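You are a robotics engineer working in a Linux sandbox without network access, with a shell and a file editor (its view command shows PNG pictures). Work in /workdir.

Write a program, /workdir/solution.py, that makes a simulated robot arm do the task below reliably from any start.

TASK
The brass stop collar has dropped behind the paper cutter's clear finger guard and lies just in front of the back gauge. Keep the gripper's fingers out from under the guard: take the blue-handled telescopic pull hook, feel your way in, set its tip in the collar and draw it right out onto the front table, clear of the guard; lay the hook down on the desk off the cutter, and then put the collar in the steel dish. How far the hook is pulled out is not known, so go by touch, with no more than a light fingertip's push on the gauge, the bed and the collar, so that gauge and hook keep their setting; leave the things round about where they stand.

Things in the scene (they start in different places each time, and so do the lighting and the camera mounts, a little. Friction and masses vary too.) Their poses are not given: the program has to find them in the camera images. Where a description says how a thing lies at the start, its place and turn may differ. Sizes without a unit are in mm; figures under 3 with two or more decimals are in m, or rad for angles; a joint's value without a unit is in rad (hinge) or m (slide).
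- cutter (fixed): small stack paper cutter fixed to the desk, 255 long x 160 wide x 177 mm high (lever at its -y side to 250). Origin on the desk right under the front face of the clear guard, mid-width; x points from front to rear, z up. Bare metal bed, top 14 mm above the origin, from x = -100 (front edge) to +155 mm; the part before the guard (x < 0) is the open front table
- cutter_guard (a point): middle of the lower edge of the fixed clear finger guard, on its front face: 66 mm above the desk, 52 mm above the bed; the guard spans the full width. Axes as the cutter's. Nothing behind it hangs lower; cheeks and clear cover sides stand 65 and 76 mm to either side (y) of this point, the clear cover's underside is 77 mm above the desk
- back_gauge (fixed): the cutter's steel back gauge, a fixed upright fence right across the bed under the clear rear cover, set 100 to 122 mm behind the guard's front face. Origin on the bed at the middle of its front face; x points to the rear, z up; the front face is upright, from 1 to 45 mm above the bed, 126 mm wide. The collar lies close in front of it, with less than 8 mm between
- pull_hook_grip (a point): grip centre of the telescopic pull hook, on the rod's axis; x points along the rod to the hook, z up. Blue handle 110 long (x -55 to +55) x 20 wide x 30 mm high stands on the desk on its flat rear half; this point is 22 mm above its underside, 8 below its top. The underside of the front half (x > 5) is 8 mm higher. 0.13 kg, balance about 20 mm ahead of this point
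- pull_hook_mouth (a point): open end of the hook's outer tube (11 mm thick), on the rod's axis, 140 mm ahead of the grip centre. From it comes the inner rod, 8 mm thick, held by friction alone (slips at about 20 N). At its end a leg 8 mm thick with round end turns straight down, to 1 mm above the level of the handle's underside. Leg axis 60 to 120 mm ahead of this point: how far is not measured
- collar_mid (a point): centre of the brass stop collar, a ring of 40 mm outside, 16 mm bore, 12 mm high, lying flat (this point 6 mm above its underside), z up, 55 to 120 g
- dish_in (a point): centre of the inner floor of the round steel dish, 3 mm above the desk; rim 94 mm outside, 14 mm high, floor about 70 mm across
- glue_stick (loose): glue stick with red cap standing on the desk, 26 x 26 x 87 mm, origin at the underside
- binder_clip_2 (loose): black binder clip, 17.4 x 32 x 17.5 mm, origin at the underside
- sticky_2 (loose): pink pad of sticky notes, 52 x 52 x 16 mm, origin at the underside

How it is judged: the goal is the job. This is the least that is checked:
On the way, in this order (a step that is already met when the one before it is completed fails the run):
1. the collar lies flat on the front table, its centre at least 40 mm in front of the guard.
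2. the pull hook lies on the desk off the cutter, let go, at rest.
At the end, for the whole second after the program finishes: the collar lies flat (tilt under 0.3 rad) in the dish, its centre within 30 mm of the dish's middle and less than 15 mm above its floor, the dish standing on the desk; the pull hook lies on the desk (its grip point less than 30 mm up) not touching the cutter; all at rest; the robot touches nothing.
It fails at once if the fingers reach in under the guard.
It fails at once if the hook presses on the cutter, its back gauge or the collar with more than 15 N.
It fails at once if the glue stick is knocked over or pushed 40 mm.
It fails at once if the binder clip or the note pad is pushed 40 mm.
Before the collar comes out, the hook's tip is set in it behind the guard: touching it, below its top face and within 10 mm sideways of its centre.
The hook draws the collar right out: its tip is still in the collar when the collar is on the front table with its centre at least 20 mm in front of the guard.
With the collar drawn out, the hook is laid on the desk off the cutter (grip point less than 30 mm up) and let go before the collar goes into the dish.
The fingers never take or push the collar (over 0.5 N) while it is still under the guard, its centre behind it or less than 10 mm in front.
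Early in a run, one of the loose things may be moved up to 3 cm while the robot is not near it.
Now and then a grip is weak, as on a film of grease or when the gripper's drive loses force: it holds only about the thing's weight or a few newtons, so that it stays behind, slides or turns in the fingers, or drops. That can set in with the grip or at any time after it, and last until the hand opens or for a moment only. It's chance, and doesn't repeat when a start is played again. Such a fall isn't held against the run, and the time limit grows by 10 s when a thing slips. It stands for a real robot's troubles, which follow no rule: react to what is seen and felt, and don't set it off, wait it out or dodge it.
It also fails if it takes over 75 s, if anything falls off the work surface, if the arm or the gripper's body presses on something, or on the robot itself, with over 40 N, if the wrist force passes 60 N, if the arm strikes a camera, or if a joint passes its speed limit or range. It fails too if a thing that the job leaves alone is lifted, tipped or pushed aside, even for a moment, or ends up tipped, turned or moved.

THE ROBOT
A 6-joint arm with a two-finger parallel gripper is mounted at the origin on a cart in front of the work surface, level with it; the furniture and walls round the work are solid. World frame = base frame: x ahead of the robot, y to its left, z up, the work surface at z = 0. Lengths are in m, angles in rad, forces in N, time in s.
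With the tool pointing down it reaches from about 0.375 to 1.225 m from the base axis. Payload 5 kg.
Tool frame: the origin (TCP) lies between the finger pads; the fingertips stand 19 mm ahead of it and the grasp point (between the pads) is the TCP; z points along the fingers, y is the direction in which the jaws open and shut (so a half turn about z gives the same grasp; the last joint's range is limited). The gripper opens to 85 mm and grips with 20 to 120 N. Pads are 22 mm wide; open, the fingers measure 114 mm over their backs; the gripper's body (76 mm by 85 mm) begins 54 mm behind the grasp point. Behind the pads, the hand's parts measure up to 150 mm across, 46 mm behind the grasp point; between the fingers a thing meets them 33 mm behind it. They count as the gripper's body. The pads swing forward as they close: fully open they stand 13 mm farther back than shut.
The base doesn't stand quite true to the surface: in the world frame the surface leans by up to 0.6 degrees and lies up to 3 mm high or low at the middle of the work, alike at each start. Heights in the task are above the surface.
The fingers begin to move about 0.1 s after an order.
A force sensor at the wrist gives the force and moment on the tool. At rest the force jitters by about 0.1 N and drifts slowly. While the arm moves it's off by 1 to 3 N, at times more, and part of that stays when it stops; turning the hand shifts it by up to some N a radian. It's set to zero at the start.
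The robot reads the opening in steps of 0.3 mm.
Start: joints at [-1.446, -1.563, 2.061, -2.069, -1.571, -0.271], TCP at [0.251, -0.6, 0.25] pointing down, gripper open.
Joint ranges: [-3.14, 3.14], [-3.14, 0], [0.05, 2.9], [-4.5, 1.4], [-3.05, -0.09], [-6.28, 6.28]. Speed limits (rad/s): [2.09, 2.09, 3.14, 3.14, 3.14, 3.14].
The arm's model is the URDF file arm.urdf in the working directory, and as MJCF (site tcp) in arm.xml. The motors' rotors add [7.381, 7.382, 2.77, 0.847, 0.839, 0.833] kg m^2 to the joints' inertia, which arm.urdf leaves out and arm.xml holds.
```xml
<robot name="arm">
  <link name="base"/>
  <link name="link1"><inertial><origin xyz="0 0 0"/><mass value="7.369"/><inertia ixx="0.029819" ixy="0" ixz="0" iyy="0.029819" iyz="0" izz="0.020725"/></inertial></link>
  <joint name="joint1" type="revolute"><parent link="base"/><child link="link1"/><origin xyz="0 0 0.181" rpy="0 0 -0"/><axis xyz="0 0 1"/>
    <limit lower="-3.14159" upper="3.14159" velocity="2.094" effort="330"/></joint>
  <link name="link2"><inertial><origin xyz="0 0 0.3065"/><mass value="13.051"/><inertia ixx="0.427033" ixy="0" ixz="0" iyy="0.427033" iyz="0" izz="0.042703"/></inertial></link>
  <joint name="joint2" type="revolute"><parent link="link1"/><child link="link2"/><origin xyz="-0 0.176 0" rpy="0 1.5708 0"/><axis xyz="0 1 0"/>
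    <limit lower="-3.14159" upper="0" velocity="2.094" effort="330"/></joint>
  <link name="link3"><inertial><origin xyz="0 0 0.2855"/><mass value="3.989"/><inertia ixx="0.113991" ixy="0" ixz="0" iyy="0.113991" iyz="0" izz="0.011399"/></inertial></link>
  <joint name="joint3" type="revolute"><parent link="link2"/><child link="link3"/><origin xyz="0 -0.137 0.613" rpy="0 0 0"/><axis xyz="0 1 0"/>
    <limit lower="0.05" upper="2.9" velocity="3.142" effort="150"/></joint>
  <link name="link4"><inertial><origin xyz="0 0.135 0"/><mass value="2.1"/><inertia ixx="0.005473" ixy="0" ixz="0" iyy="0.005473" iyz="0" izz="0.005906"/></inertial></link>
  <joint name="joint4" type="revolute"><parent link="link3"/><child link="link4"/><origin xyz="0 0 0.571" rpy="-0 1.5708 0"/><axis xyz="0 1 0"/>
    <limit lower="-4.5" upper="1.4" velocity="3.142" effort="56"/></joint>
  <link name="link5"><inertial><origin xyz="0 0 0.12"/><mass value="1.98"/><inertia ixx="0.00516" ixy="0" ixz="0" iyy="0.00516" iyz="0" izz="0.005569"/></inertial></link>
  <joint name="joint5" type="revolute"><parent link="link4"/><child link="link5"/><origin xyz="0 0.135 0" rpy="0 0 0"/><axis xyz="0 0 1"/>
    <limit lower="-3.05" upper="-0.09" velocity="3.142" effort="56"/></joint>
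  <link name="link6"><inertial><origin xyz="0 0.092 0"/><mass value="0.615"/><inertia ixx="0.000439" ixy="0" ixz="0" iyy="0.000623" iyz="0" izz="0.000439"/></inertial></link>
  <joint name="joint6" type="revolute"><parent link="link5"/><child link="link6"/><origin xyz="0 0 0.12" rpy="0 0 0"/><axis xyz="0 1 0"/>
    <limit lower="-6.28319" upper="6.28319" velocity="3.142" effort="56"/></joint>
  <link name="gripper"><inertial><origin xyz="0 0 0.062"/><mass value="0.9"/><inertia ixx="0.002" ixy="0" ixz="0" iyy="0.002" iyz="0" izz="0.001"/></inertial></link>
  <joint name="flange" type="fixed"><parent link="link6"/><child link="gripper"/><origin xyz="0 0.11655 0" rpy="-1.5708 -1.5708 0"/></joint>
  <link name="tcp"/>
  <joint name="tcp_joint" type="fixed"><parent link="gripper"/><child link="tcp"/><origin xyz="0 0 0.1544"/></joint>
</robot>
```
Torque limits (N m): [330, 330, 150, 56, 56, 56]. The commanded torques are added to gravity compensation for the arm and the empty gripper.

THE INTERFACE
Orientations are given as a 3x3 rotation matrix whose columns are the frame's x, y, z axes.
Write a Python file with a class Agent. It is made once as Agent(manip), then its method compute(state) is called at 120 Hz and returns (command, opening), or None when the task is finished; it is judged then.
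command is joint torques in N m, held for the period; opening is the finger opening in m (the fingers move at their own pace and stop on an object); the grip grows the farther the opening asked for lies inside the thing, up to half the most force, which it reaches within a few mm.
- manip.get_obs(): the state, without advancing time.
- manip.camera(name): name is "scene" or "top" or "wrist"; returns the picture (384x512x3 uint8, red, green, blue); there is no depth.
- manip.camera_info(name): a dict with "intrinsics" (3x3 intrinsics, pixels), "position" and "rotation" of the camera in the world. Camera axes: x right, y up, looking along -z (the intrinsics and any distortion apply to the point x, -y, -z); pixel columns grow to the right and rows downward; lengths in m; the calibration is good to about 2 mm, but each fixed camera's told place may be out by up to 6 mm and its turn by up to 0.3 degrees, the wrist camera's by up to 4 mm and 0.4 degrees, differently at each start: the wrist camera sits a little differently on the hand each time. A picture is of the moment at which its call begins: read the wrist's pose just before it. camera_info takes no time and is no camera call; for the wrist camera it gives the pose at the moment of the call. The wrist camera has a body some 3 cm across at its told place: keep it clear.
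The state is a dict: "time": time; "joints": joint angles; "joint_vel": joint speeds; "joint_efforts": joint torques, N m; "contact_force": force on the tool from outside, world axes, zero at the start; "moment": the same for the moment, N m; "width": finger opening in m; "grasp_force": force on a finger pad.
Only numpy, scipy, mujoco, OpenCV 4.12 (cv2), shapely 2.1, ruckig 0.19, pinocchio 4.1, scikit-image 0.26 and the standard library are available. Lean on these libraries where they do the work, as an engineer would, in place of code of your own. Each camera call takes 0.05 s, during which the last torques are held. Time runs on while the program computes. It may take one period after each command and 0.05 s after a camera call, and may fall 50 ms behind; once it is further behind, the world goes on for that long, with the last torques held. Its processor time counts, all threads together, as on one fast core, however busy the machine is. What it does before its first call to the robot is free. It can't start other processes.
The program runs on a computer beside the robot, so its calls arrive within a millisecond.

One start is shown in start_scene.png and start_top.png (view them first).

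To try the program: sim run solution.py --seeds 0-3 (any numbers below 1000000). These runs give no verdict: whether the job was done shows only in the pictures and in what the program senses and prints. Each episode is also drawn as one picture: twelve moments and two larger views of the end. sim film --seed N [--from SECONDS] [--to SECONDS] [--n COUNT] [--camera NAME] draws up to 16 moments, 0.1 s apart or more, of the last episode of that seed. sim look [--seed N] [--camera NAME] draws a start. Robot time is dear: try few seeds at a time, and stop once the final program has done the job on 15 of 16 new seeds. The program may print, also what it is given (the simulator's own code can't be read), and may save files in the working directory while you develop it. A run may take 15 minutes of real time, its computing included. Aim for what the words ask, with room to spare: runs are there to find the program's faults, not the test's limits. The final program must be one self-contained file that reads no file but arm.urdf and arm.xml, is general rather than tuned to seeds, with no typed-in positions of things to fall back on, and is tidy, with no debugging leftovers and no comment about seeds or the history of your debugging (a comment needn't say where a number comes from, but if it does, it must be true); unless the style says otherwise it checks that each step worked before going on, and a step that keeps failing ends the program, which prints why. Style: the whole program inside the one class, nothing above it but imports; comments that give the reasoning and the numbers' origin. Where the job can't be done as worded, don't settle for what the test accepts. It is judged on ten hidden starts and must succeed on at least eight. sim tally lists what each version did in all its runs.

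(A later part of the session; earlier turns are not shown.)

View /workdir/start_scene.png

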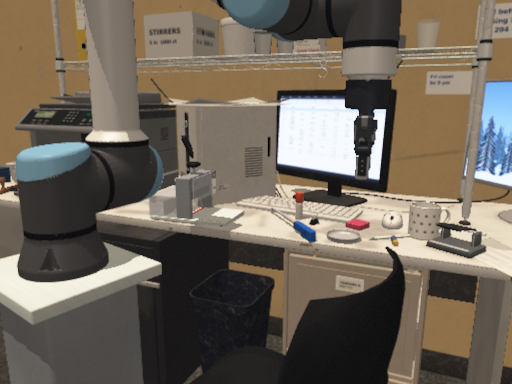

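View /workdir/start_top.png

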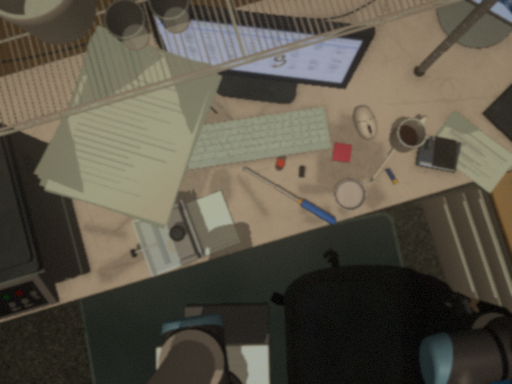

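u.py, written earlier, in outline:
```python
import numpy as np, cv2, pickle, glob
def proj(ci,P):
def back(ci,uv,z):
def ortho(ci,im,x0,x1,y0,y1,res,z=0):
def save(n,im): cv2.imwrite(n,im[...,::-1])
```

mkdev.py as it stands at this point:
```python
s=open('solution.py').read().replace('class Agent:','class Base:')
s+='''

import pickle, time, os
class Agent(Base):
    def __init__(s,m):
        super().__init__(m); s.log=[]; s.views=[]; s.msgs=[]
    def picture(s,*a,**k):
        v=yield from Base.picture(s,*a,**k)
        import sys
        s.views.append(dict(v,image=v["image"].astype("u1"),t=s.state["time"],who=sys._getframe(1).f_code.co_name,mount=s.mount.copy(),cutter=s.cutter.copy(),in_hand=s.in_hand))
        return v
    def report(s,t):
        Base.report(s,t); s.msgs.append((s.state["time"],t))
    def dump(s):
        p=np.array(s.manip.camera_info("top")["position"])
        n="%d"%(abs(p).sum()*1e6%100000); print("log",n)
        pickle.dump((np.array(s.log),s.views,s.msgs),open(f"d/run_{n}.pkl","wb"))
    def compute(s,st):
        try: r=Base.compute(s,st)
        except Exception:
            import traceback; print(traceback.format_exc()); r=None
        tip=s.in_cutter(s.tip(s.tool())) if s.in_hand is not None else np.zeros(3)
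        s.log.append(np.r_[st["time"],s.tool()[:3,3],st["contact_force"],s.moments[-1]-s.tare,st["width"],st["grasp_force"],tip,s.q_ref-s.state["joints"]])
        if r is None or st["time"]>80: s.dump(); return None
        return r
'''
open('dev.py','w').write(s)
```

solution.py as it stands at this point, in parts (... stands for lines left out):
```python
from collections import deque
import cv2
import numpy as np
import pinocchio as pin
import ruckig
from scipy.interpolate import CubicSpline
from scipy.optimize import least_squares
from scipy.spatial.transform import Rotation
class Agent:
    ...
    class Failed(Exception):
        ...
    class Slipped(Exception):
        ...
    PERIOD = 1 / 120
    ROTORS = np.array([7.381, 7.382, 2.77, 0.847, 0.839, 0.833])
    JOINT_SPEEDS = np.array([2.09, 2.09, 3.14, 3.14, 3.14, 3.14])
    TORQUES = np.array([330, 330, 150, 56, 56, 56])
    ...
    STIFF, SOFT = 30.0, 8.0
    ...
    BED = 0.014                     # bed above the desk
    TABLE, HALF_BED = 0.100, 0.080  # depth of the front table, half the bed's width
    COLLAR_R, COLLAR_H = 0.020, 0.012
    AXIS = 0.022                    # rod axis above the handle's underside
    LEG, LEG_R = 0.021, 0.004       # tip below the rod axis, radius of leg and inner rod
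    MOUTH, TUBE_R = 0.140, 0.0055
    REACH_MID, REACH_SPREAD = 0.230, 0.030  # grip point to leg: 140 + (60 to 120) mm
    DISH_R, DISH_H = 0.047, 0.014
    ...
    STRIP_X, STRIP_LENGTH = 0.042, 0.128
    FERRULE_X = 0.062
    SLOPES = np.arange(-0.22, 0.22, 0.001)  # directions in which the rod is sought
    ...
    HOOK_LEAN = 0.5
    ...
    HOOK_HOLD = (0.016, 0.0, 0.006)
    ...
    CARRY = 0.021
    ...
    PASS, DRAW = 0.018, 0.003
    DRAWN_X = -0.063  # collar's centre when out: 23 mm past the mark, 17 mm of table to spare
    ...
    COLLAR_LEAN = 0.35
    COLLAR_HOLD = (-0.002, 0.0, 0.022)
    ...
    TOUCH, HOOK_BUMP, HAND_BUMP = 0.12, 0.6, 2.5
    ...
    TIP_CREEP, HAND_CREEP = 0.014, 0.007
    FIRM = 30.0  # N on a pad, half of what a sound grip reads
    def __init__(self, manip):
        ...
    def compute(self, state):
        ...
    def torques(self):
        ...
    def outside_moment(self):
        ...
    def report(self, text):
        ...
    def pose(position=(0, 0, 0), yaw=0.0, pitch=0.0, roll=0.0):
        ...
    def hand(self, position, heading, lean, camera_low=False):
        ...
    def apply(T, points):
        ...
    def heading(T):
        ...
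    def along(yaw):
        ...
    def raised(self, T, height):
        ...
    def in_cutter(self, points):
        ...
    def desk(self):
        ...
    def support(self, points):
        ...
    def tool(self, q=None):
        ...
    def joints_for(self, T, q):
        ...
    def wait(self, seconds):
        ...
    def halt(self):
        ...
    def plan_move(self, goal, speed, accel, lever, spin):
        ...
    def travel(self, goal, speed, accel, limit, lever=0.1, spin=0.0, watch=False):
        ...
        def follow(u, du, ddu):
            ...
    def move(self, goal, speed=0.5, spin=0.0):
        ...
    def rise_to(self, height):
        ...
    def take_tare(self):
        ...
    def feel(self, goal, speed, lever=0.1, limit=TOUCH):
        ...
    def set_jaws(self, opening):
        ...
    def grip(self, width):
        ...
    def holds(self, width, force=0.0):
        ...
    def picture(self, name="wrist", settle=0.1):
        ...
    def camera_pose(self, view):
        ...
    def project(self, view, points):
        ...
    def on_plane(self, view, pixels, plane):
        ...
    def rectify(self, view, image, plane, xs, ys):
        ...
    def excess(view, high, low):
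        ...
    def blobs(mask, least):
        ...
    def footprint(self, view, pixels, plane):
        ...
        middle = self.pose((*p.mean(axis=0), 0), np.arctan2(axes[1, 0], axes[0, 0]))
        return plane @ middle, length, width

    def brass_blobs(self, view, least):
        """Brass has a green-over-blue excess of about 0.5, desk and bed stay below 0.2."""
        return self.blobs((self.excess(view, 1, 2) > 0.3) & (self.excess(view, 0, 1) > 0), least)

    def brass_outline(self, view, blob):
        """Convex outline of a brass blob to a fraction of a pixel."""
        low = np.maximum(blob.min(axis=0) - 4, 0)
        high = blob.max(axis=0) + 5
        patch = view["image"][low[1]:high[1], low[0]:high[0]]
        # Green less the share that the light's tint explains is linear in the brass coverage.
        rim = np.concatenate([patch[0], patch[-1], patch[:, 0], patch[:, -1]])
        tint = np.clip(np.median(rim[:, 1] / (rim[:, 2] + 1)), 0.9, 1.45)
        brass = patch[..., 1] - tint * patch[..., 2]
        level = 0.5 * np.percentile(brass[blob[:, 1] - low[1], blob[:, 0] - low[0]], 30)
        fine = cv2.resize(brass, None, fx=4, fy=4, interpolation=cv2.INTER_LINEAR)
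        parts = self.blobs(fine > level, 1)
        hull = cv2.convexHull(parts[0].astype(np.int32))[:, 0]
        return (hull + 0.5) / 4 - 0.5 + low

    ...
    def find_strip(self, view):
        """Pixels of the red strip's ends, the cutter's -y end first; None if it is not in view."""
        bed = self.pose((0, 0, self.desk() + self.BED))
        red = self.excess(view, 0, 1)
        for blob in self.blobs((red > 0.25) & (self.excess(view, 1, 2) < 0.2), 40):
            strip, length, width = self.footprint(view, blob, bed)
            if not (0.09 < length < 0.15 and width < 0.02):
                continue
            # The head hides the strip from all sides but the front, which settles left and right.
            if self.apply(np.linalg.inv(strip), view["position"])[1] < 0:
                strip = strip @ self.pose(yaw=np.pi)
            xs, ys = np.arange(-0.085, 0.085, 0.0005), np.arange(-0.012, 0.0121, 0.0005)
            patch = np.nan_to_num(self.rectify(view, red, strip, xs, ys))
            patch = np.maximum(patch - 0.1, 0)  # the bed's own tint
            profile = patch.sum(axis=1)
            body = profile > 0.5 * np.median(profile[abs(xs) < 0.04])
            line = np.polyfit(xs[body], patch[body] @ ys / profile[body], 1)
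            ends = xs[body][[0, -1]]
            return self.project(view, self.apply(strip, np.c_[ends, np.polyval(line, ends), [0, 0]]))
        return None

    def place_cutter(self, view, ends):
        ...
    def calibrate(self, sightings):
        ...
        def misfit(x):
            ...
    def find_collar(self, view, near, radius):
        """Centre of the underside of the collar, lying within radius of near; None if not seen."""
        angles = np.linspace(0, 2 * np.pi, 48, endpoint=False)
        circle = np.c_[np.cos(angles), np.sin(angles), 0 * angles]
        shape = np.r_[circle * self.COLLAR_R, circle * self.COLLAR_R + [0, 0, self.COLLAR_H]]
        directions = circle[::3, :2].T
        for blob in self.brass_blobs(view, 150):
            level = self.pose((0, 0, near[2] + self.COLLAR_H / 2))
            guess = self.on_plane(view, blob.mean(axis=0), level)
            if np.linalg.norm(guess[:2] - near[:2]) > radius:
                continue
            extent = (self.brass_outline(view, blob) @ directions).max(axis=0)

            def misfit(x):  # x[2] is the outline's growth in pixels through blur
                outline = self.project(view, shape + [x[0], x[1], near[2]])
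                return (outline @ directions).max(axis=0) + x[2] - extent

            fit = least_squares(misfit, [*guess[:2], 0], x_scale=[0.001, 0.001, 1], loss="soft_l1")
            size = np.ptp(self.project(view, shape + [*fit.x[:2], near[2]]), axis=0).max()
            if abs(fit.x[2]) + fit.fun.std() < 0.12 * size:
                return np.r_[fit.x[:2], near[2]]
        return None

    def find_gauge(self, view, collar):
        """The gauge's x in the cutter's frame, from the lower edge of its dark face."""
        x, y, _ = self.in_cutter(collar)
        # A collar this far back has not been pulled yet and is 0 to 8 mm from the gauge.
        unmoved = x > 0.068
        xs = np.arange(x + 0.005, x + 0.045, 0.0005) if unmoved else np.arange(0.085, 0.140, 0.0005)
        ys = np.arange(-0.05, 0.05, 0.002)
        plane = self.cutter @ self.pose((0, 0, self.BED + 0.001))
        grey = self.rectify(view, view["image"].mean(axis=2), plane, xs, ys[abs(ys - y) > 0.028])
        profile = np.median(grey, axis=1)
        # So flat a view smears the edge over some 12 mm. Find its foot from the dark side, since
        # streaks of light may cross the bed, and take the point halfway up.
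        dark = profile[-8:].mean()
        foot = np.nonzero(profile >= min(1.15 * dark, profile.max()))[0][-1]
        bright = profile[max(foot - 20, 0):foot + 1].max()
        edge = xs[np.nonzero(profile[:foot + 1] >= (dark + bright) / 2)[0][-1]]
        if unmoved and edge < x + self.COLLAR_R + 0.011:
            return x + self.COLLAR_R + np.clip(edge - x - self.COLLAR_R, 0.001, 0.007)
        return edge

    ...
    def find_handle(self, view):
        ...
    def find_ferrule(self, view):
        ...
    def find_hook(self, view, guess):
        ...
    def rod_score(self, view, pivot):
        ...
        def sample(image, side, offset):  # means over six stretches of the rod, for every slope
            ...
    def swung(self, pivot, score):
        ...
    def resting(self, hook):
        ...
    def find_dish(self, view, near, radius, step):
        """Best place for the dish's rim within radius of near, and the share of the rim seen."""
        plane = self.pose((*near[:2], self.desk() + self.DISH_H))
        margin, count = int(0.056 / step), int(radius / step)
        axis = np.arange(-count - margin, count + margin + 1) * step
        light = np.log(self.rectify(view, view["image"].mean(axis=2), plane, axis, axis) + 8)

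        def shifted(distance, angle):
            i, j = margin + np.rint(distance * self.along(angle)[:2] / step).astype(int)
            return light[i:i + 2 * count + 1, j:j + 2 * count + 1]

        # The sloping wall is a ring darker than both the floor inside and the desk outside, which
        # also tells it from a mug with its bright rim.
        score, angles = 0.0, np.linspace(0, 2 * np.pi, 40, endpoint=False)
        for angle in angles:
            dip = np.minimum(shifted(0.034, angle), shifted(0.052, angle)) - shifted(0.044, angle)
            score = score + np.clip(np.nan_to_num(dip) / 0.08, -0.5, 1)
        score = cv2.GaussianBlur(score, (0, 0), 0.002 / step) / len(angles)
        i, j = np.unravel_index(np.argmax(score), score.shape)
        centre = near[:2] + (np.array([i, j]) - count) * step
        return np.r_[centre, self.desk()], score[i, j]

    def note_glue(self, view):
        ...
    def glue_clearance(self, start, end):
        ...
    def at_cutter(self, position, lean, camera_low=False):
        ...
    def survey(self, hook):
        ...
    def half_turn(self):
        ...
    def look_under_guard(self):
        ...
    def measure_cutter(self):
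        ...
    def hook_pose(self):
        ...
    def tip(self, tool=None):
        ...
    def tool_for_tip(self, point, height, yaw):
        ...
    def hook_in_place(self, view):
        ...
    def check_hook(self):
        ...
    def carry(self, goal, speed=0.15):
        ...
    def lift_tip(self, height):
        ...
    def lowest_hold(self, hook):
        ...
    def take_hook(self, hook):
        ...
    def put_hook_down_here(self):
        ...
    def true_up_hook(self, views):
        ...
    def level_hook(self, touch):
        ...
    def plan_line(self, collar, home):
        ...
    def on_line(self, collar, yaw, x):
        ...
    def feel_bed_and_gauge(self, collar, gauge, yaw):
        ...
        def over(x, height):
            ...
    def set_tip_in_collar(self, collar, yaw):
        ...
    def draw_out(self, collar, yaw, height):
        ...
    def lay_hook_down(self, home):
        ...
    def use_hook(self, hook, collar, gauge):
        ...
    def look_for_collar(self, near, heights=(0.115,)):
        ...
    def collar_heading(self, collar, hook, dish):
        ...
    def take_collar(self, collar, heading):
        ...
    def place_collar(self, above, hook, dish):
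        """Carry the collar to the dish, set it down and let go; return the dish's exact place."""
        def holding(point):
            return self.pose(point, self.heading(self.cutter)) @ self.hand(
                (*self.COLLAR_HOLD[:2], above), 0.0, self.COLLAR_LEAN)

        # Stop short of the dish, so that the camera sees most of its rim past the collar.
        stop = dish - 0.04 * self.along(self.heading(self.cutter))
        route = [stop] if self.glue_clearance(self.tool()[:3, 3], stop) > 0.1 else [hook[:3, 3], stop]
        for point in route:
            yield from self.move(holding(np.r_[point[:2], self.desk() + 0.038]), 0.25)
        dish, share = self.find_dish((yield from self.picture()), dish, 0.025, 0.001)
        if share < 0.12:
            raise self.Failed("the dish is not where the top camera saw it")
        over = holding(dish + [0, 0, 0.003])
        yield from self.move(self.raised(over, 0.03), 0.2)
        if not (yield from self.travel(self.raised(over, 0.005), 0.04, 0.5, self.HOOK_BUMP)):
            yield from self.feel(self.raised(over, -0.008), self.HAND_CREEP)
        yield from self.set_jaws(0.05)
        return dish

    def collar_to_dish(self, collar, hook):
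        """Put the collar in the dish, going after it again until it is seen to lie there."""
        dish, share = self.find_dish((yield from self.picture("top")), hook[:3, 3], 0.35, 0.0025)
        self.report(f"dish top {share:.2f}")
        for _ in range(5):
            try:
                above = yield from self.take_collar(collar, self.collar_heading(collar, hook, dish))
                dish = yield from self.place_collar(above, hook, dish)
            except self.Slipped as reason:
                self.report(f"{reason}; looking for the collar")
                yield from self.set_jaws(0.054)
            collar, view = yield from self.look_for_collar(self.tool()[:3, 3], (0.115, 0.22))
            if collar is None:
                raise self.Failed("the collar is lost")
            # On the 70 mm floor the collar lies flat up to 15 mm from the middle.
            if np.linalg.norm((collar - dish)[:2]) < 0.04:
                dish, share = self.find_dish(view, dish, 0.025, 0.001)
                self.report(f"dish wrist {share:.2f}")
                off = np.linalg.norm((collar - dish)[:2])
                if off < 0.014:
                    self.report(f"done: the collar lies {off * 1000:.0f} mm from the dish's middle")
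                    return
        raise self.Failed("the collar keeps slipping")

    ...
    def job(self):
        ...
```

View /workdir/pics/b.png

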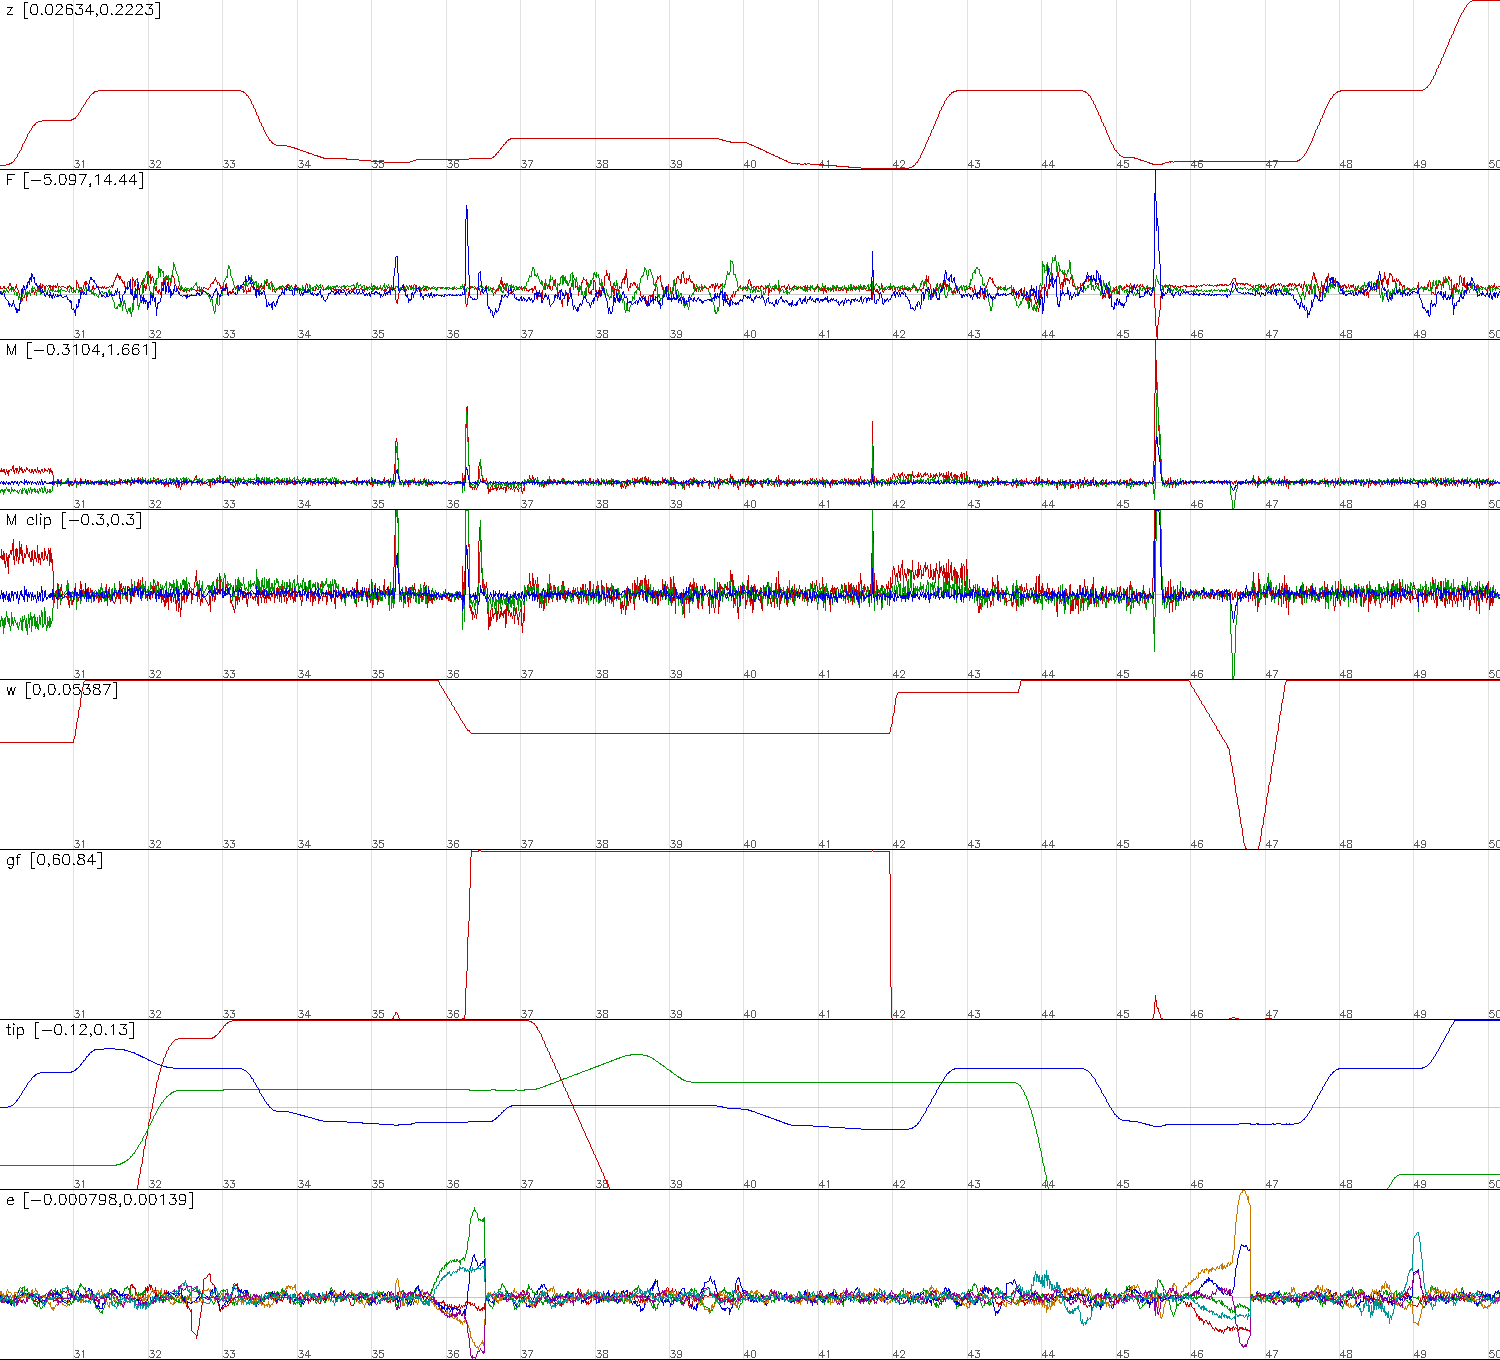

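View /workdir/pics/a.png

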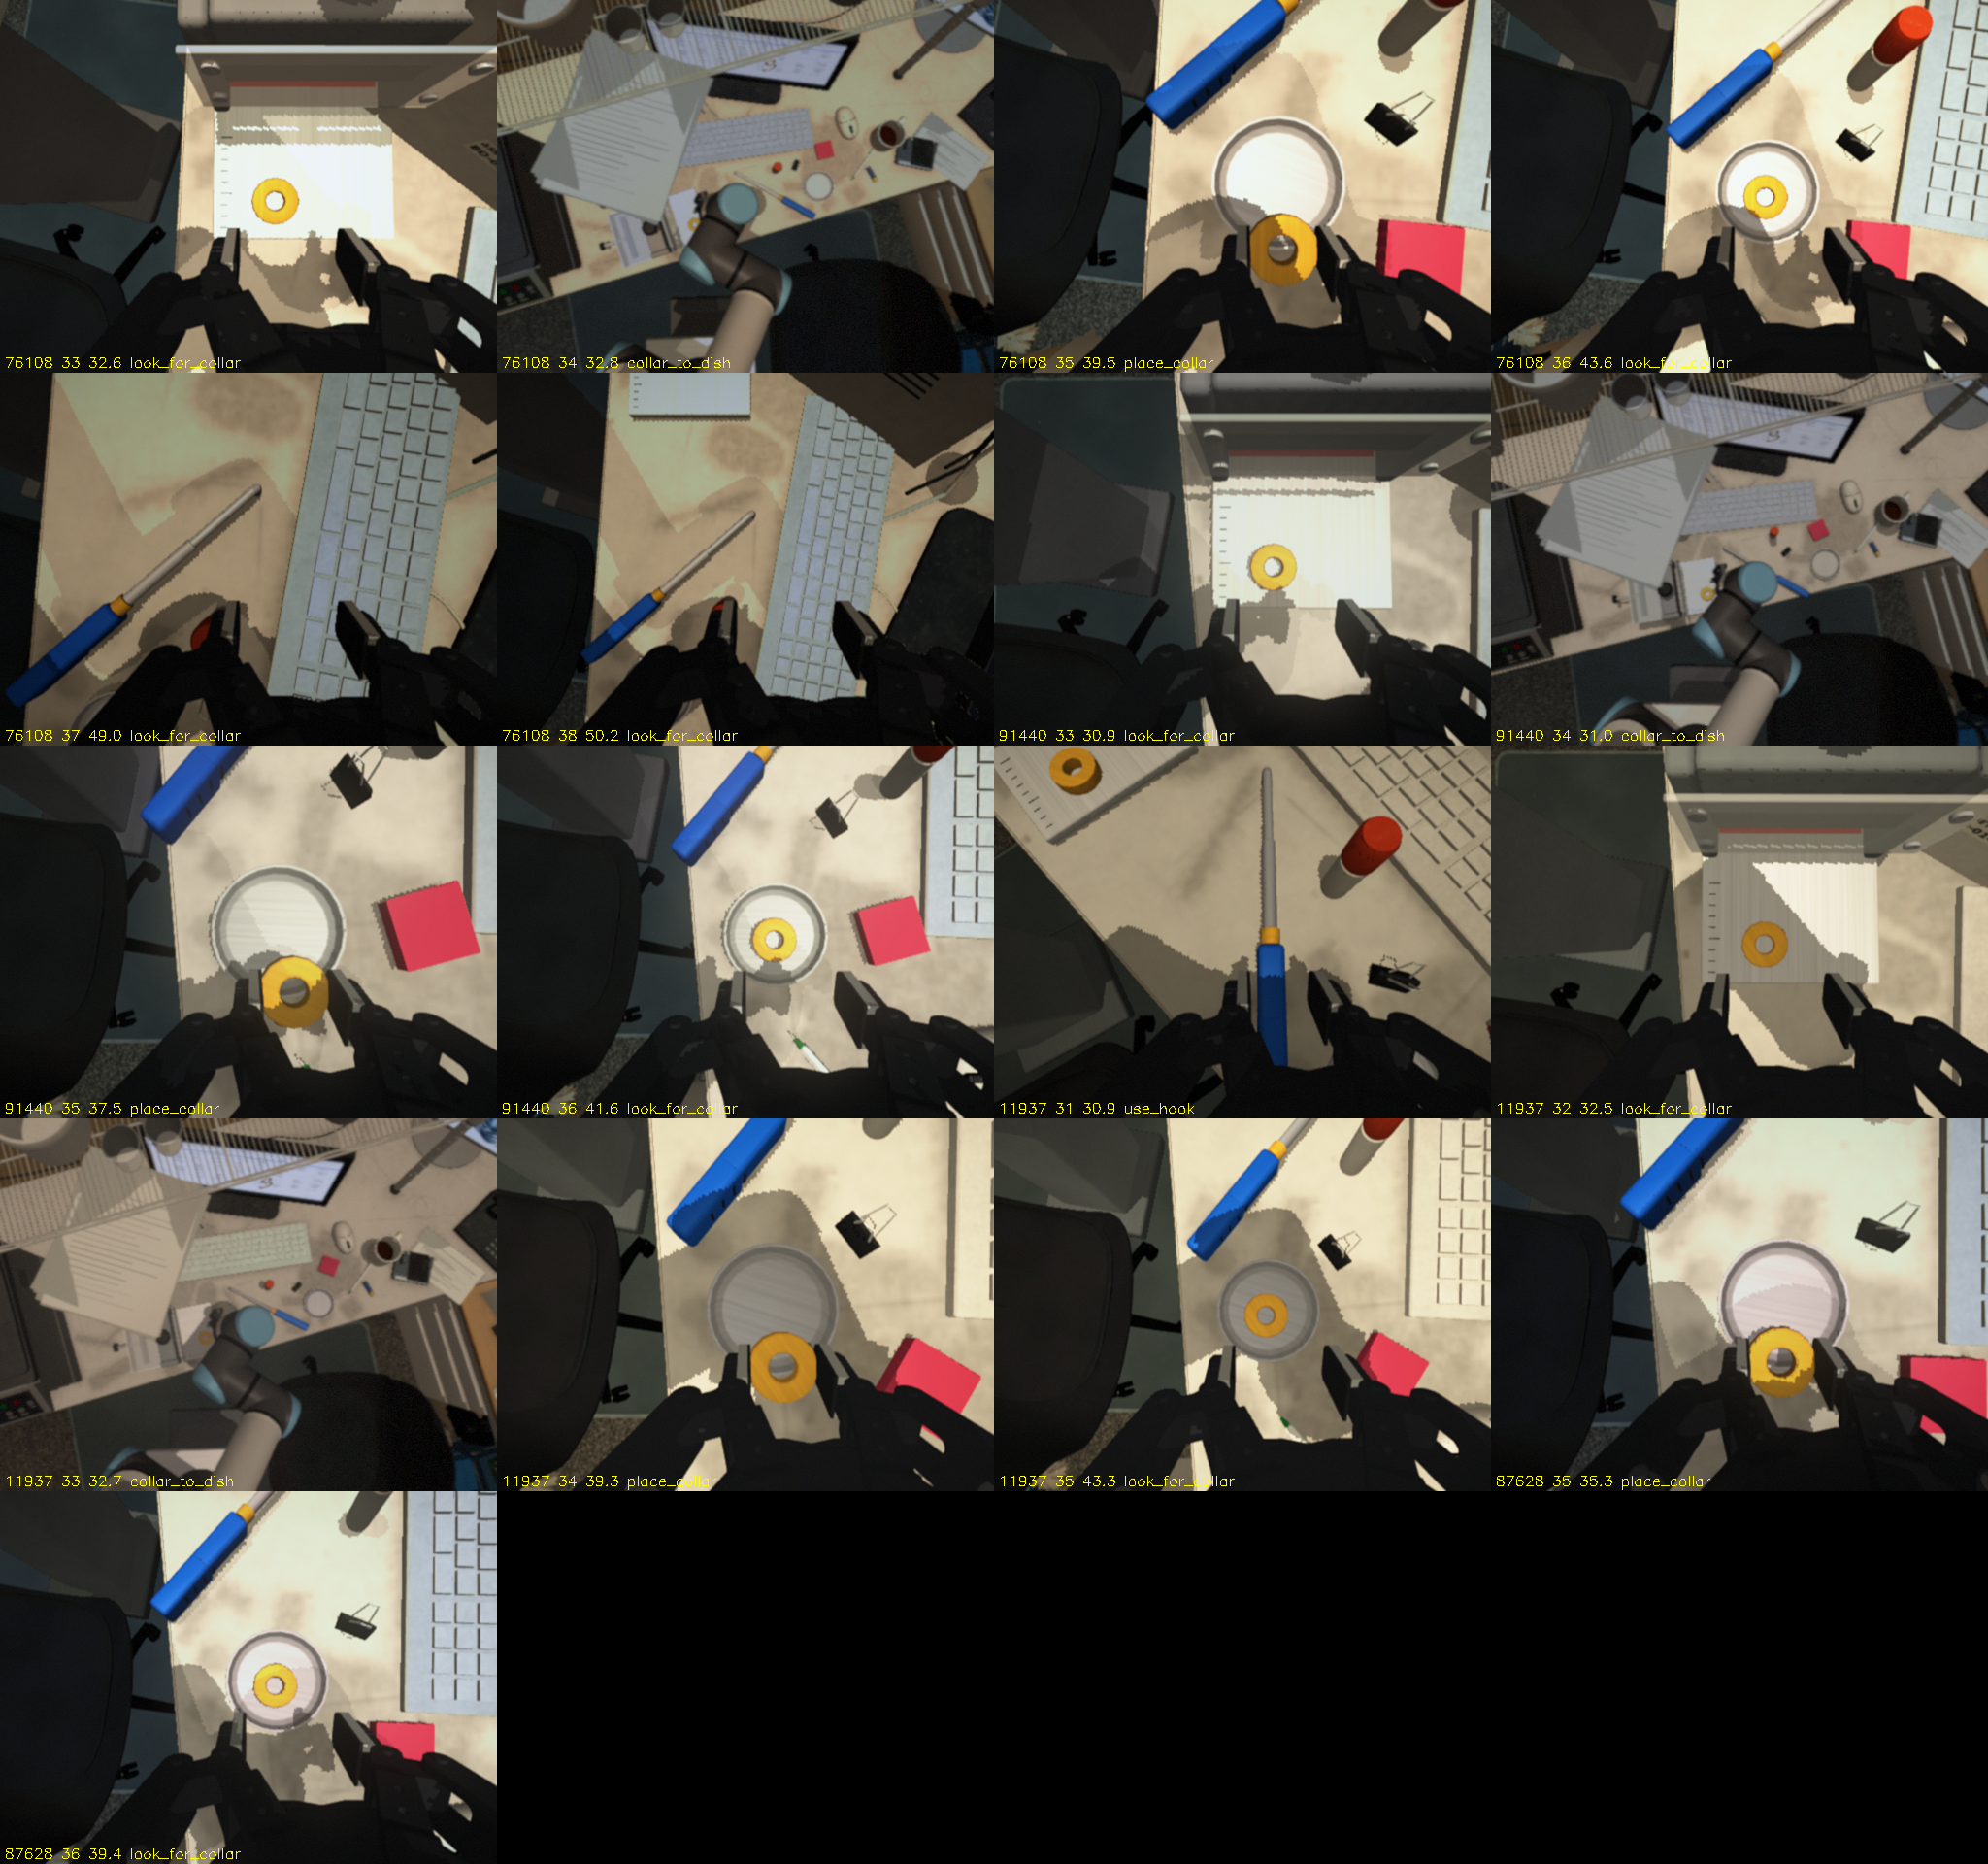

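```bash
cd /workdir; cat > t4.py <<'E'
from u import *
from solution import Agent
np.set_printoptions(precision=2,suppress=True,linewidth=200)
for f in sorted(glob.glob('d/run_*')+glob.glob('d/old/run_*')):
    L,vs,ms=pickle.load(open(f,'rb')); a=Agent(None); a.mount=vs[-1]['mount'];a.cutter=vs[-1]['cutter']; print(f)
    for v in vs:
        if v['who'] in('look_under_guard','look_for_collar','use_hook'):
            v=dict(v,image=v['image'].astype('f')); y=a.excess(v,1,2); r=a.excess(v,0,1); br=v['image'].mean(2)>60
            s=f"  {v['who'][:12]:12} bg y50,90 {np.percentile(y[br],[50,90])}"
            for b in a.blobs(y>0.25,120):
                s+=f" | {len(b)} y{np.percentile(y[b[:,1],b[:,0]],[20,50])} r{np.percentile(r[b[:,1],b[:,0]],[10,90])}"
            print(s)
E
python t4.py
```

```text
d/old/run_20297.pkl
  look_under_g bg y50,90 [0.07 0.08] | 786 y[0.42 0.44] r[0.15 0.17] | 612 y[0.27 0.27] r[0.11 0.12]
  use_hook     bg y50,90 [0.07 0.07] | 1423 y[0.27 0.3 ] r[0.5  0.55] | 686 y[0.43 0.48] r[0.15 0.17] | 321 y[0.47 0.51] r[0.15 0.17]
  look_for_col bg y50,90 [0.05 0.07] | 1823 y[0.5  0.51] r[0.07 0.13]
  look_for_col bg y50,90 [0.06 0.08] | 1837 y[0.44 0.46] r[0.1  0.16]
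d/old/run_81095.pkl
  look_under_g bg y50,90 [0.06 0.07] | 3228 y[0.26 0.27] r[0.11 0.12] | 701 y[0.42 0.44] r[0.14 0.16] | 294 y[0.26 0.27] r[0.1  0.12]
  use_hook     bg y50,90 [0.06 0.07] | 2000 y[0.44 0.5 ] r[0.14 0.16] | 1451 y[0.27 0.3 ] r[0.51 0.56] | 299 y[0.48 0.5 ] r[0.14 0.16]
  look_for_col bg y50,90 [0.04 0.07] | 1854 y[0.49 0.5 ] r[0.11 0.14]
  look_for_col bg y50,90 [0.06 0.07] | 1835 y[0.48 0.49] r[0.07 0.12]
d/old/run_87048.pkl
  look_under_g bg y50,90 [0.1 0.1] | 770 y[0.39 0.41] r[0.19 0.21] | 164 y[0.28 0.29] r[0.13 0.15]
  use_hook     bg y50,90 [0.1 0.1] | 826 y[0.26 0.28] r[0.51 0.54] | 298 y[0.32 0.39] r[0.18 0.2 ]
  look_for_col bg y50,90 [0.08 0.1 ] | 1822 y[0.37 0.4 ] r[0.16 0.2 ]
  look_for_col bg y50,90 [0.08 0.1 ] | 1815 y[0.38 0.41] r[0.14 0.2 ] | 309 y[0.33 0.37] r[0.15 0.17]
d/old/run_9671.pkl
  look_under_g bg y50,90 [0.07 0.08] | 3940 y[0.27 0.28] r[0.12 0.13] | 729 y[0.44 0.48] r[0.17 0.19] | 446 y[0.27 0.28] r[0.12 0.14]
  use_hook     bg y50,90 [0.07 0.08] | 1767 y[0.44 0.52] r[0.11 0.19] | 1602 y[0.29 0.32] r[0.52 0.57] | 308 y[0.49 0.53] r[0.12 0.19]
  look_for_col bg y50,90 [0.05 0.07] | 1848 y[0.49 0.51] r[0.07 0.18]
  look_for_col bg y50,90 [0.07 0.08] | 1870 y[0.52 0.53] r[0.09 0.17] | 336 y[0.47 0.53] r[0.11 0.19]
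d/run_11937.pkl
  look_under_g bg y50,90 [0.1  0.11] | 3459 y[0.3  0.31] r[0.13 0.14] | 849 y[0.3  0.31] r[0.13 0.14] | 767 y[0.49 0.52] r[0.17 0.19]
  use_hook     bg y50,90 [0.1  0.11] | 2159 y[0.3  0.33] r[0.53 0.58] | 1891 y[0.51 0.57] r[0.18 0.19] | 313 y[0.52 0.57] r[0.17 0.19]
  look_for_col bg y50,90 [0.07 0.1 ] | 1418 y[0.52 0.53] r[0.17 0.18]
  look_for_col bg y50,90 [0.08 0.1 ] | 1293 y[0.52 0.53] r[0.16 0.17] | 515 y[0.27 0.29] r[0.52 0.56] | 223 y[0.47 0.56] r[0.1  0.17]
d/run_19192.pkl
  look_under_g bg y50,90 [0.06 0.07] | 1457 y[0.28 0.29] r[0.11 0.13] | 674 y[0.45 0.48] r[0.14 0.16]
  use_hook     bg y50,90 [0.06 0.07] | 1273 y[0.29 0.32] r[0.51 0.58] | 937 y[0.45 0.52] r[0.13 0.16] | 307 y[0.49 0.53] r[0.1  0.16]
  look_for_col bg y50,90 [0.04 0.07] | 1444 y[0.51 0.52] r[0.05 0.12]
  look_for_col bg y50,90 [0.05 0.07] | 1735 y[0.29 0.33] r[0.51 0.56] | 1316 y[0.51 0.52] r[0.05 0.12] | 228 y[0.48 0.52] r[0.12 0.15]
d/run_65531.pkl
  look_under_g bg y50,90 [0.06 0.07] | 881 y[0.28 0.29] r[0.13 0.14] | 758 y[0.45 0.48] r[0.17 0.18]
  use_hook     bg y50,90 [0.06 0.07] | 689 y[0.44 0.5 ] r[0.16 0.18] | 328 y[0.27 0.29] r[0.49 0.56] | 296 y[0.48 0.53] r[0.16 0.18]
  look_for_col bg y50,90 [0.04 0.07] | 1439 y[0.52 0.53] r[0.12 0.15]
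  look_for_col bg y50,90 [0.06 0.07] | 1279 y[0.51 0.52] r[0.09 0.13] | 209 y[0.49 0.52] r[0.12 0.16]
d/run_76108.pkl
  look_under_g bg y50,90 [0.1  0.11] | 723 y[0.47 0.5 ] r[0.18 0.2 ] | 665 y[0.3  0.32] r[0.15 0.17]
  use_hook     bg y50,90 [0.1  0.11] | 2096 y[0.31 0.36] r[0.54 0.59] | 301 y[0.56 0.58] r[0.1 0.2] | 296 y[0.43 0.49] r[0.16 0.2 ]
  look_for_col bg y50,90 [0.08 0.11] | 1403 y[0.55 0.56] r[0.06 0.13]
  look_for_col bg y50,90 [0.07 0.11] | 1777 y[0.3  0.36] r[0.51 0.58] | 1266 y[0.54 0.55] r[0.04 0.12] | 229 y[0.5  0.56] r[0.08 0.19]
  look_for_col bg y50,90 [0.11 0.12] | 266 y[0.5  0.57] r[0.18 0.21] | 221 y[0.27 0.31] r[0.53 0.59]
  look_for_col bg y50,90 [0.11 0.12] | 121 y[0.43 0.57] r[0.18 0.2 ]
d/run_76189.pkl
  look_under_g bg y50,90 [0.06 0.07] | 2577 y[0.26 0.27] r[0.12 0.14] | 779 y[0.44 0.46] r[0.14 0.17] | 529 y[0.26 0.27] r[0.12 0.14]
  use_hook     bg y50,90 [0.07 0.07] | 1768 y[0.29 0.32] r[0.52 0.58] | 325 y[0.49 0.54] r[0.07 0.17]
  look_for_col bg y50,90 [0.04 0.07] | 1442 y[0.48 0.49] r[-0.    0.15]
  look_for_col bg y50,90 [0.06 0.07] | 1343 y[0.51 0.52] r[0.14 0.15] | 539 y[0.27 0.3 ] r[0.51 0.56] | 240 y[0.48 0.52] r[0.07 0.16]
d/run_87628.pkl
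  look_under_g bg y50,90 [0.07 0.08] | 2977 y[0.27 0.28] r[0.12 0.14] | 1090 y[0.28 0.29] r[0.12 0.14] | 679 y[0.38 0.4 ] r[0.15 0.17]
  use_hook     bg y50,90 [0.07 0.08] | 1795 y[0.48 0.56] r[0.1  0.17] | 293 y[0.41 0.46] r[0.09 0.16]
  look_for_col bg y50,90 [0.04 0.07] | 1351 y[0.44 0.45] r[0.02 0.1 ]
  look_for_col bg y50,90 [0.05 0.07] | 1244 y[0.46 0.47] r[0.03 0.12] | 220 y[0.42 0.5 ] r[0.1  0.16]
d/run_91440.pkl
  look_under_g bg y50,90 [0.07 0.08] | 2817 y[0.27 0.28] r[0.12 0.13] | 619 y[0.3  0.34] r[0.13 0.15] | 339 y[0.27 0.28] r[0.12 0.13]
  use_hook     bg y50,90 [0.07 0.08] | 1258 y[0.4  0.43] r[0.14 0.16] | 1129 y[0.3  0.33] r[0.53 0.58] | 292 y[0.33 0.39] r[0.1  0.15]
  look_for_col bg y50,90 [0.05 0.07] | 1379 y[0.39 0.4 ] r[0.05 0.1 ]
  look_for_col bg y50,90 [0.06 0.07] | 1273 y[0.41 0.43] r[0.03 0.11] | 204 y[0.38 0.43] r[0.12 0.14]
d/run_91822.pkl
  look_under_g bg y50,90 [0.09 0.1 ] | 750 y[0.48 0.51] r[0.16 0.18] | 162 y[0.28 0.3 ] r[0.13 0.14]
  use_hook     bg y50,90 [0.09 0.1 ] | 2068 y[0.3  0.35] r[0.52 0.58] | 1904 y[0.5  0.57] r[0.04 0.18] | 317 y[0.56 0.57] r[0.03 0.18]
  look_for_col bg y50,90 [0.06 0.09] | 1439 y[0.54 0.55] r[0.14 0.16]
  look_for_col bg y50,90 [0.06 0.1 ] | 1295 y[0.54 0.55] r[0.14 0.16] | 150 y[0.53 0.56] r[0.04 0.17]
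```

```bash
cd /workdir; python - <<'E'
s=open('solution.py').read()
def between(a,b,new):
    global s
    i=s.index(a); j=s.index(b,i) if b else len(s); s=s[:i]+new+s[j:]
between('        """Brass has a green','    def brass_outline','''        """Blobs of the colour of brass.

        In wrist pictures green exceeds blue by 0.3 to 0.55 on brass and up to 0.12 on the desk;
        red exceeds green by up to 0.2 on brass and 0.5 on the glue stick's cap.
        """
        red = self.excess(view, 0, 1)
        return self.blobs((self.excess(view, 1, 2) > 0.21) & (red > -0.04) & (red < 0.33), least)

''')
between("        for blob in self.brass_blobs(view, 150):","    def find_gauge",'''        best, least = None, 0.07
        for blob in self.brass_blobs(view, 150):
            level = self.pose((0, 0, near[2] + self.COLLAR_H / 2))
            guess = self.on_plane(view, blob.mean(axis=0), level)
            if np.linalg.norm(guess[:2] - near[:2]) > radius:
                continue
            extent = (self.brass_outline(view, blob) @ directions).max(axis=0)

            def misfit(x):  # x[2] is the outline's growth in pixels through blur
                outline = self.project(view, shape + [x[0], x[1], near[2]])
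                return (outline @ directions).max(axis=0) + x[2] - extent

            fit = least_squares(misfit, [*guess[:2], 0], x_scale=[0.001, 0.001, 1], loss="soft_l1",
                                max_nfev=15)
            # The error as a share of the size tells the collar from ferrule and brown walls.
            size = np.ptp(self.project(view, shape + [*fit.x[:2], near[2]]), axis=0).max()
            error = (abs(fit.x[2]) + fit.fun.std()) / size
            if DBG: print("    cand",round(error,3))
            if error < least:
                best, least = np.r_[fit.x[:2], near[2]], error
        return best

''')
open('solution.py','w').write(s.replace('            if DBG: print("    cand",round(error,3))\n',''))
open('sdbg.py','w').write(s.replace("if DBG: print(\"    cand\",round(error,3))","print(round(error,3),end=' ')").replace("shifted(0.044, angle)","shifted(self.RR, angle)").replace("shifted(0.034, angle)","shifted(self.RR-.01, angle)"))
E
cat > t5.py <<'E'
from u import *
from sdbg import Agent
np.set_printoptions(precision=1,suppress=True,linewidth=200)
for f in sorted(glob.glob('d/run_*')+glob.glob('d/old/run_*')):
    L,vs,ms=pickle.load(open(f,'rb')); a=Agent(None); a.mount=vs[-1]['mount'];a.cutter=vs[-1]['cutter']; print('\n',f,end=' ')
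    vs=[dict(v,image=v['image'].astype('f')) for v in vs]
    low=[v for v in vs if v['who']=='look_under_guard'][0]
    print('low',end=' ');a.find_collar(low,a.apply(a.cutter,(.03,0,.014)),.13)
    lk=[v for v in vs if v['who']=='look_for_collar']
    print('table',end=' ');a.find_collar(lk[0],a.apply(a.cutter,(-.06,0,.014)),.4)
    print('dish',end=' ');c=a.find_collar(lk[1],np.r_[lk[1]['tool'][:2,3],a.desk()+.003],.4)
    print('strip',[round(float(np.percentile((r:=a.excess(v,0,1))[r>.15],75)),2) for v in vs[1:5]],'blue',[round(float(np.percentile((r:=a.excess(v,2,k))[a.excess(v,2,0)>.25],50)),2) for v in vs[6:7] for k in (0,1)])
    top=[v for v in vs if v['name']=='top']; hov=vs[[id(v) for v in vs].index(id(lk[1]))-1]
    for a.RR in (.040,.042,.044):
        o=[a.find_dish(v,c,r,s) for v,r,s in ((top[0],.35,.0025),(top[1],.35,.0025),(hov,.025,.001),(lk[1],.025,.001))]
        print('   ',a.RR,*[f'{(p-c)[:2]*1000} {s:.2f}' for p,s in o])
E
python t5.py
```

```text

 d/old/run_20297.pkl low 0.028 table 0.025 dish 0.019 strip [0.57, 0.72, 0.17, 0.75] blue [0.61, 0.3]
    0.04 [0.  2.5] 0.71 [0. 0.] 0.71 [-1.  4.] 0.63 [-2.  4.] 0.67
    0.042 [-2.5  2.5] 0.86 [-2.5  2.5] 0.87 [-1.  3.] 0.53 [-2.  4.] 0.55
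    0.044 [-2.5  2.5] 0.77 [-2.5  2.5] 0.77 [0. 0.] 0.33 [0. 1.] 0.27

 d/old/run_81095.pkl low 0.029 table 0.024 dish 0.024 strip [0.49, 0.73, 0.19, 0.75] blue [0.72, 0.36]
    0.04 [2.5 7.5] 0.42 [0.  7.5] 0.41 [-1.  4.] 0.61 [-1.  5.] 0.67
    0.042 [0.  7.5] 0.62 [0.  7.5] 0.61 [-1.  3.] 0.55 [-2.  5.] 0.58
    0.044 [0.  7.5] 0.51 [0.  7.5] 0.49 [0. 1.] 0.37 [-1.  1.] 0.27

 d/old/run_87048.pkl low 0.026 table 0.016 dish 0.017 0.32 strip [0.52, 0.47, 0.2, 0.51] blue [0.6, 0.3]
    0.04 [-5.  12.5] 0.88 [-5.  12.5] 0.88 [-1.  3.] 0.66 [0. 3.] 0.83
    0.042 [-5.  12.5] 0.92 [-5.  12.5] 0.92 [0. 2.] 0.55 [-1.  3.] 0.71
    0.044 [-5.  12.5] 0.83 [-5.  12.5] 0.83 [ 0. -1.] 0.33 [-1.  2.] 0.32

 d/old/run_9671.pkl low 0.034 table 0.022 dish 0.027 0.318 strip [0.52, 0.73, 0.19, 0.79] blue [0.7, 0.36]
    0.04 [ -5.  -22.5] 0.55 [5.  2.5] 0.43 [0. 2.] 0.59 [0. 3.] 0.62
    0.042 [ -5. -25.] 0.75 [5.  2.5] 0.69 [-1.  0.] 0.57 [-1.  0.] 0.55
    0.044 [ -5. -25.] 0.74 [5.  2.5] 0.71 [0. 0.] 0.45 [0. 1.] 0.45

 d/run_11937.pkl low 0.031 table 0.025 dish 0.026 0.331 strip [0.52, 0.74, 0.2, 0.78] blue [0.66, 0.31]
    0.04 [15.  0.] 0.61 [ 0. 10.] 0.55 [1. 4.] 0.64 [1. 5.] 0.76
    0.042 [15.   2.5] 0.84 [ 0.  12.5] 0.79 [1. 4.] 0.54 [1. 5.] 0.66
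    0.044 [15.   2.5] 0.82 [ 2.5 12.5] 0.76 [0. 0.] 0.34 [-2.  3.] 0.28

 d/run_19192.pkl low 0.036 table 0.031 dish 0.03 0.328 strip [0.57, 0.64, 0.19, 0.8] blue [0.69, 0.35]
    0.04 [0. 5.] 0.61 [0. 5.] 0.61 [0. 5.] 0.60 [0. 5.] 0.76
    0.042 [0. 5.] 0.88 [0. 5.] 0.88 [1. 5.] 0.51 [0. 6.] 0.66
    0.044 [0. 5.] 0.83 [0. 5.] 0.83 [0. 0.] 0.35 [-2.  3.] 0.36

 d/run_65531.pkl low 0.03 table 0.025 dish 0.027 0.332 strip [0.48, 0.61, 0.19, 0.78] blue [0.7, 0.36]
    0.04 [340.   -7.5] 0.23 [-45. 270.] 0.32 [0. 0.] 0.41 [2. 1.] 0.46
    0.042 [-7.5  0. ] 0.47 [-7.5  0. ] 0.46 [0. 0.] 0.51 [0. 0.] 0.61
    0.044 [-7.5  0. ] 0.58 [-7.5  0. ] 0.58 [0. 0.] 0.50 [0. 0.] 0.63

 d/run_76108.pkl low 0.029 table 0.024 dish 0.029 0.331 strip [0.16, 0.29, 0.21, 0.79] blue [0.65, 0.32]
    0.04 [0. 5.] 0.50 [0. 5.] 0.50 [0. 4.] 0.60 [0. 5.] 0.65
    0.042 [0. 5.] 0.78 [0. 5.] 0.79 [0. 4.] 0.54 [0. 5.] 0.61
    0.044 [0. 5.] 0.71 [0. 5.] 0.73 [0. 0.] 0.35 [1. 1.] 0.33

 d/run_76189.pkl low 0.024 table 0.024 dish 0.021 0.323 strip [0.51, 0.7, 0.19, 0.73] blue [0.7, 0.36]
    0.04 [-20.   0.] 0.84 [2.5 7.5] 0.87 [0. 4.] 0.62 [0. 4.] 0.71
    0.042 [-20.   0.] 0.94 [2.5 7.5] 0.95 [0. 3.] 0.56 [0. 4.] 0.65
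    0.044 [-20.   0.] 0.84 [2.5 7.5] 0.85 [0. 1.] 0.37 [0. 2.] 0.35

 d/run_87628.pkl low 0.033 table 0.029 dish 0.03 0.331 strip [0.48, 0.56, 0.19, 0.58] blue [0.62, 0.31]
    0.04 [-5.   7.5] 0.87 [-5.   7.5] 0.87 [0. 4.] 0.63 [0. 4.] 0.68
    0.042 [-7.5  7.5] 0.92 [-7.5  7.5] 0.92 [1. 4.] 0.50 [1. 4.] 0.58
    0.044 [-5.   7.5] 0.80 [-5.   7.5] 0.80 [0. 0.] 0.27 [0. 1.] 0.27

 d/run_91440.pkl low 0.028 table 0.028 dish 0.03 0.342 strip [0.36, 0.39, 0.19, 0.48] blue [0.52, 0.29]
    0.04 [ 5. 10.] 0.67 [ 5. 10.] 0.67 [0. 4.] 0.64 [-1.  4.] 0.85
    0.042 [ 5. 10.] 0.88 [ 5. 10.] 0.87 [0. 3.] 0.52 [-1.  4.] 0.73
    0.044 [ 5. 10.] 0.82 [ 5. 10.] 0.81 [0. 0.] 0.36 [-3.  4.] 0.45

 d/run_91822.pkl low 0.026 table 0.026 dish 0.026 0.376 strip [0.55, 0.75, 0.19, 0.8] blue [0.66, 0.32]
    0.04 [-2.5  7.5] 0.76 [-2.5  7.5] 0.75 [-1.  4.] 0.69 [-1.  4.] 0.85
    0.042 [-2.5  7.5] 0.92 [-2.5  7.5] 0.91 [0. 3.] 0.56 [-1.  4.] 0.68
    0.044 [-2.5  7.5] 0.87 [-2.5  7.5] 0.87 [0. 0.] 0.33 [-1.  1.] 0.25
```

```bash
cd /workdir; python - <<'E'
s=open('solution.py').read()
def rep(a,b):
    global s
    assert s.count(a)==1,(a,s.count(a)); s=s.replace(a,b)
rep("shifted(0.034, angle), shifted(0.052, angle)) - shifted(0.044, angle)","shifted(0.032, angle), shifted(0.052, angle)) - shifted(0.0425, angle)")
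rep("None, 0.07","None, 0.15")
rep("(red > 0.25) & (self.excess(view, 1, 2) < 0.2)","(red > 0.2) & (self.excess(view, 1, 2) < 0.15)")
rep("if share < 0.12:","if share < 0.2:")
rep('''        self.report(f"dish top {share:.2f}")\n''','''        if share < 0.3:\n            raise self.Failed("the dish is not to be seen in the top picture")\n''')
rep('''                dish, share = self.find_dish(view, dish, 0.025, 0.001)
                self.report(f"dish wrist {share:.2f}")\n''','''                dish, _ = self.find_dish(view, dish, 0.025, 0.001)\n''')
open('solution.py','w').write(s)
E
cat > mkinj.py <<'E'
import sys,subprocess
subprocess.run(['python','mkdev.py'])
s=open('dev.py').read().replace('class Agent(Base):','class Dev(Base):')
s+='''
FAULTS=%s
class Agent(Dev):
    def __init__(s,m):
        super().__init__(m); s.k=0; s.t0=None; s.on=None; s.miss=[f[2] for f in FAULTS if f[0]=="miss"]; s.F=[f for f in FAULTS if f[0]!="miss"]
    def use_hook(s,hook,collar,gauge):
        if s.miss: collar=collar+s.cutter[:3,1]*s.miss.pop()
        return Dev.use_hook(s,hook,collar,gauge)
    def chain(s):
        g=s.steps; n=[]
        while g is not None: n.append(g.gi_code.co_name); g=g.gi_yieldfrom
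        return "/".join(n)
    def compute(s,st):
        t=st["time"]; gf=st["grasp_force"]
        if s.on is not None: st=dict(st,grasp_force=58.0)
        r=Dev.compute(s,st)
        if r is None or s.k>=len(s.F): return r
        mode,where,delay=s.F[s.k]
        if s.t0 is None and where in s.chain(): s.t0=t
        if s.on is None and s.t0 is not None and t>s.t0+delay:
            s.on=t; s.w=st["width"]+0.0005; s.report("INJECT "+mode+" "+s.chain())
        if s.on is not None:
            if r[1]>0.01 or (mode=="drop" and t>s.on+0.35) or (mode=="blip" and t>s.on+0.07): s.on=s.t0=None; s.k+=1
            elif mode=="weak":
                s.w+=np.clip((gf-0.8)*2e-6,-4e-6,1e-5); return r[0],s.w
            else: return r[0],s.w+0.002
        return r
'''%sys.argv[2]
open(sys.argv[1],'w').write(s)
E
python mkinj.py i1.py '[("drop","feel_bed_and_gauge/carry",0.6),("drop","place_collar",0.7)]'
python mkinj.py i2.py '[("drop","set_tip_in_collar",0.0),("drop","place_collar",1.2)]'
python mkinj.py i3.py '[("weak","draw_out",0.8),("weak","take_collar/grip",0.75)]'
python mkinj.py i4.py '[("drop","lay_hook_down/carry",0.6),("miss","",0.007)]'
for i in 1 2 3 4; do (sim run i$i.py --seeds $((20+i)) > o$i.txt 2>&1 &) ; done; sleep 5; while pgrep -f "sim run" >/dev/null; do sleep 2; done; cat o[1-4].txt
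```

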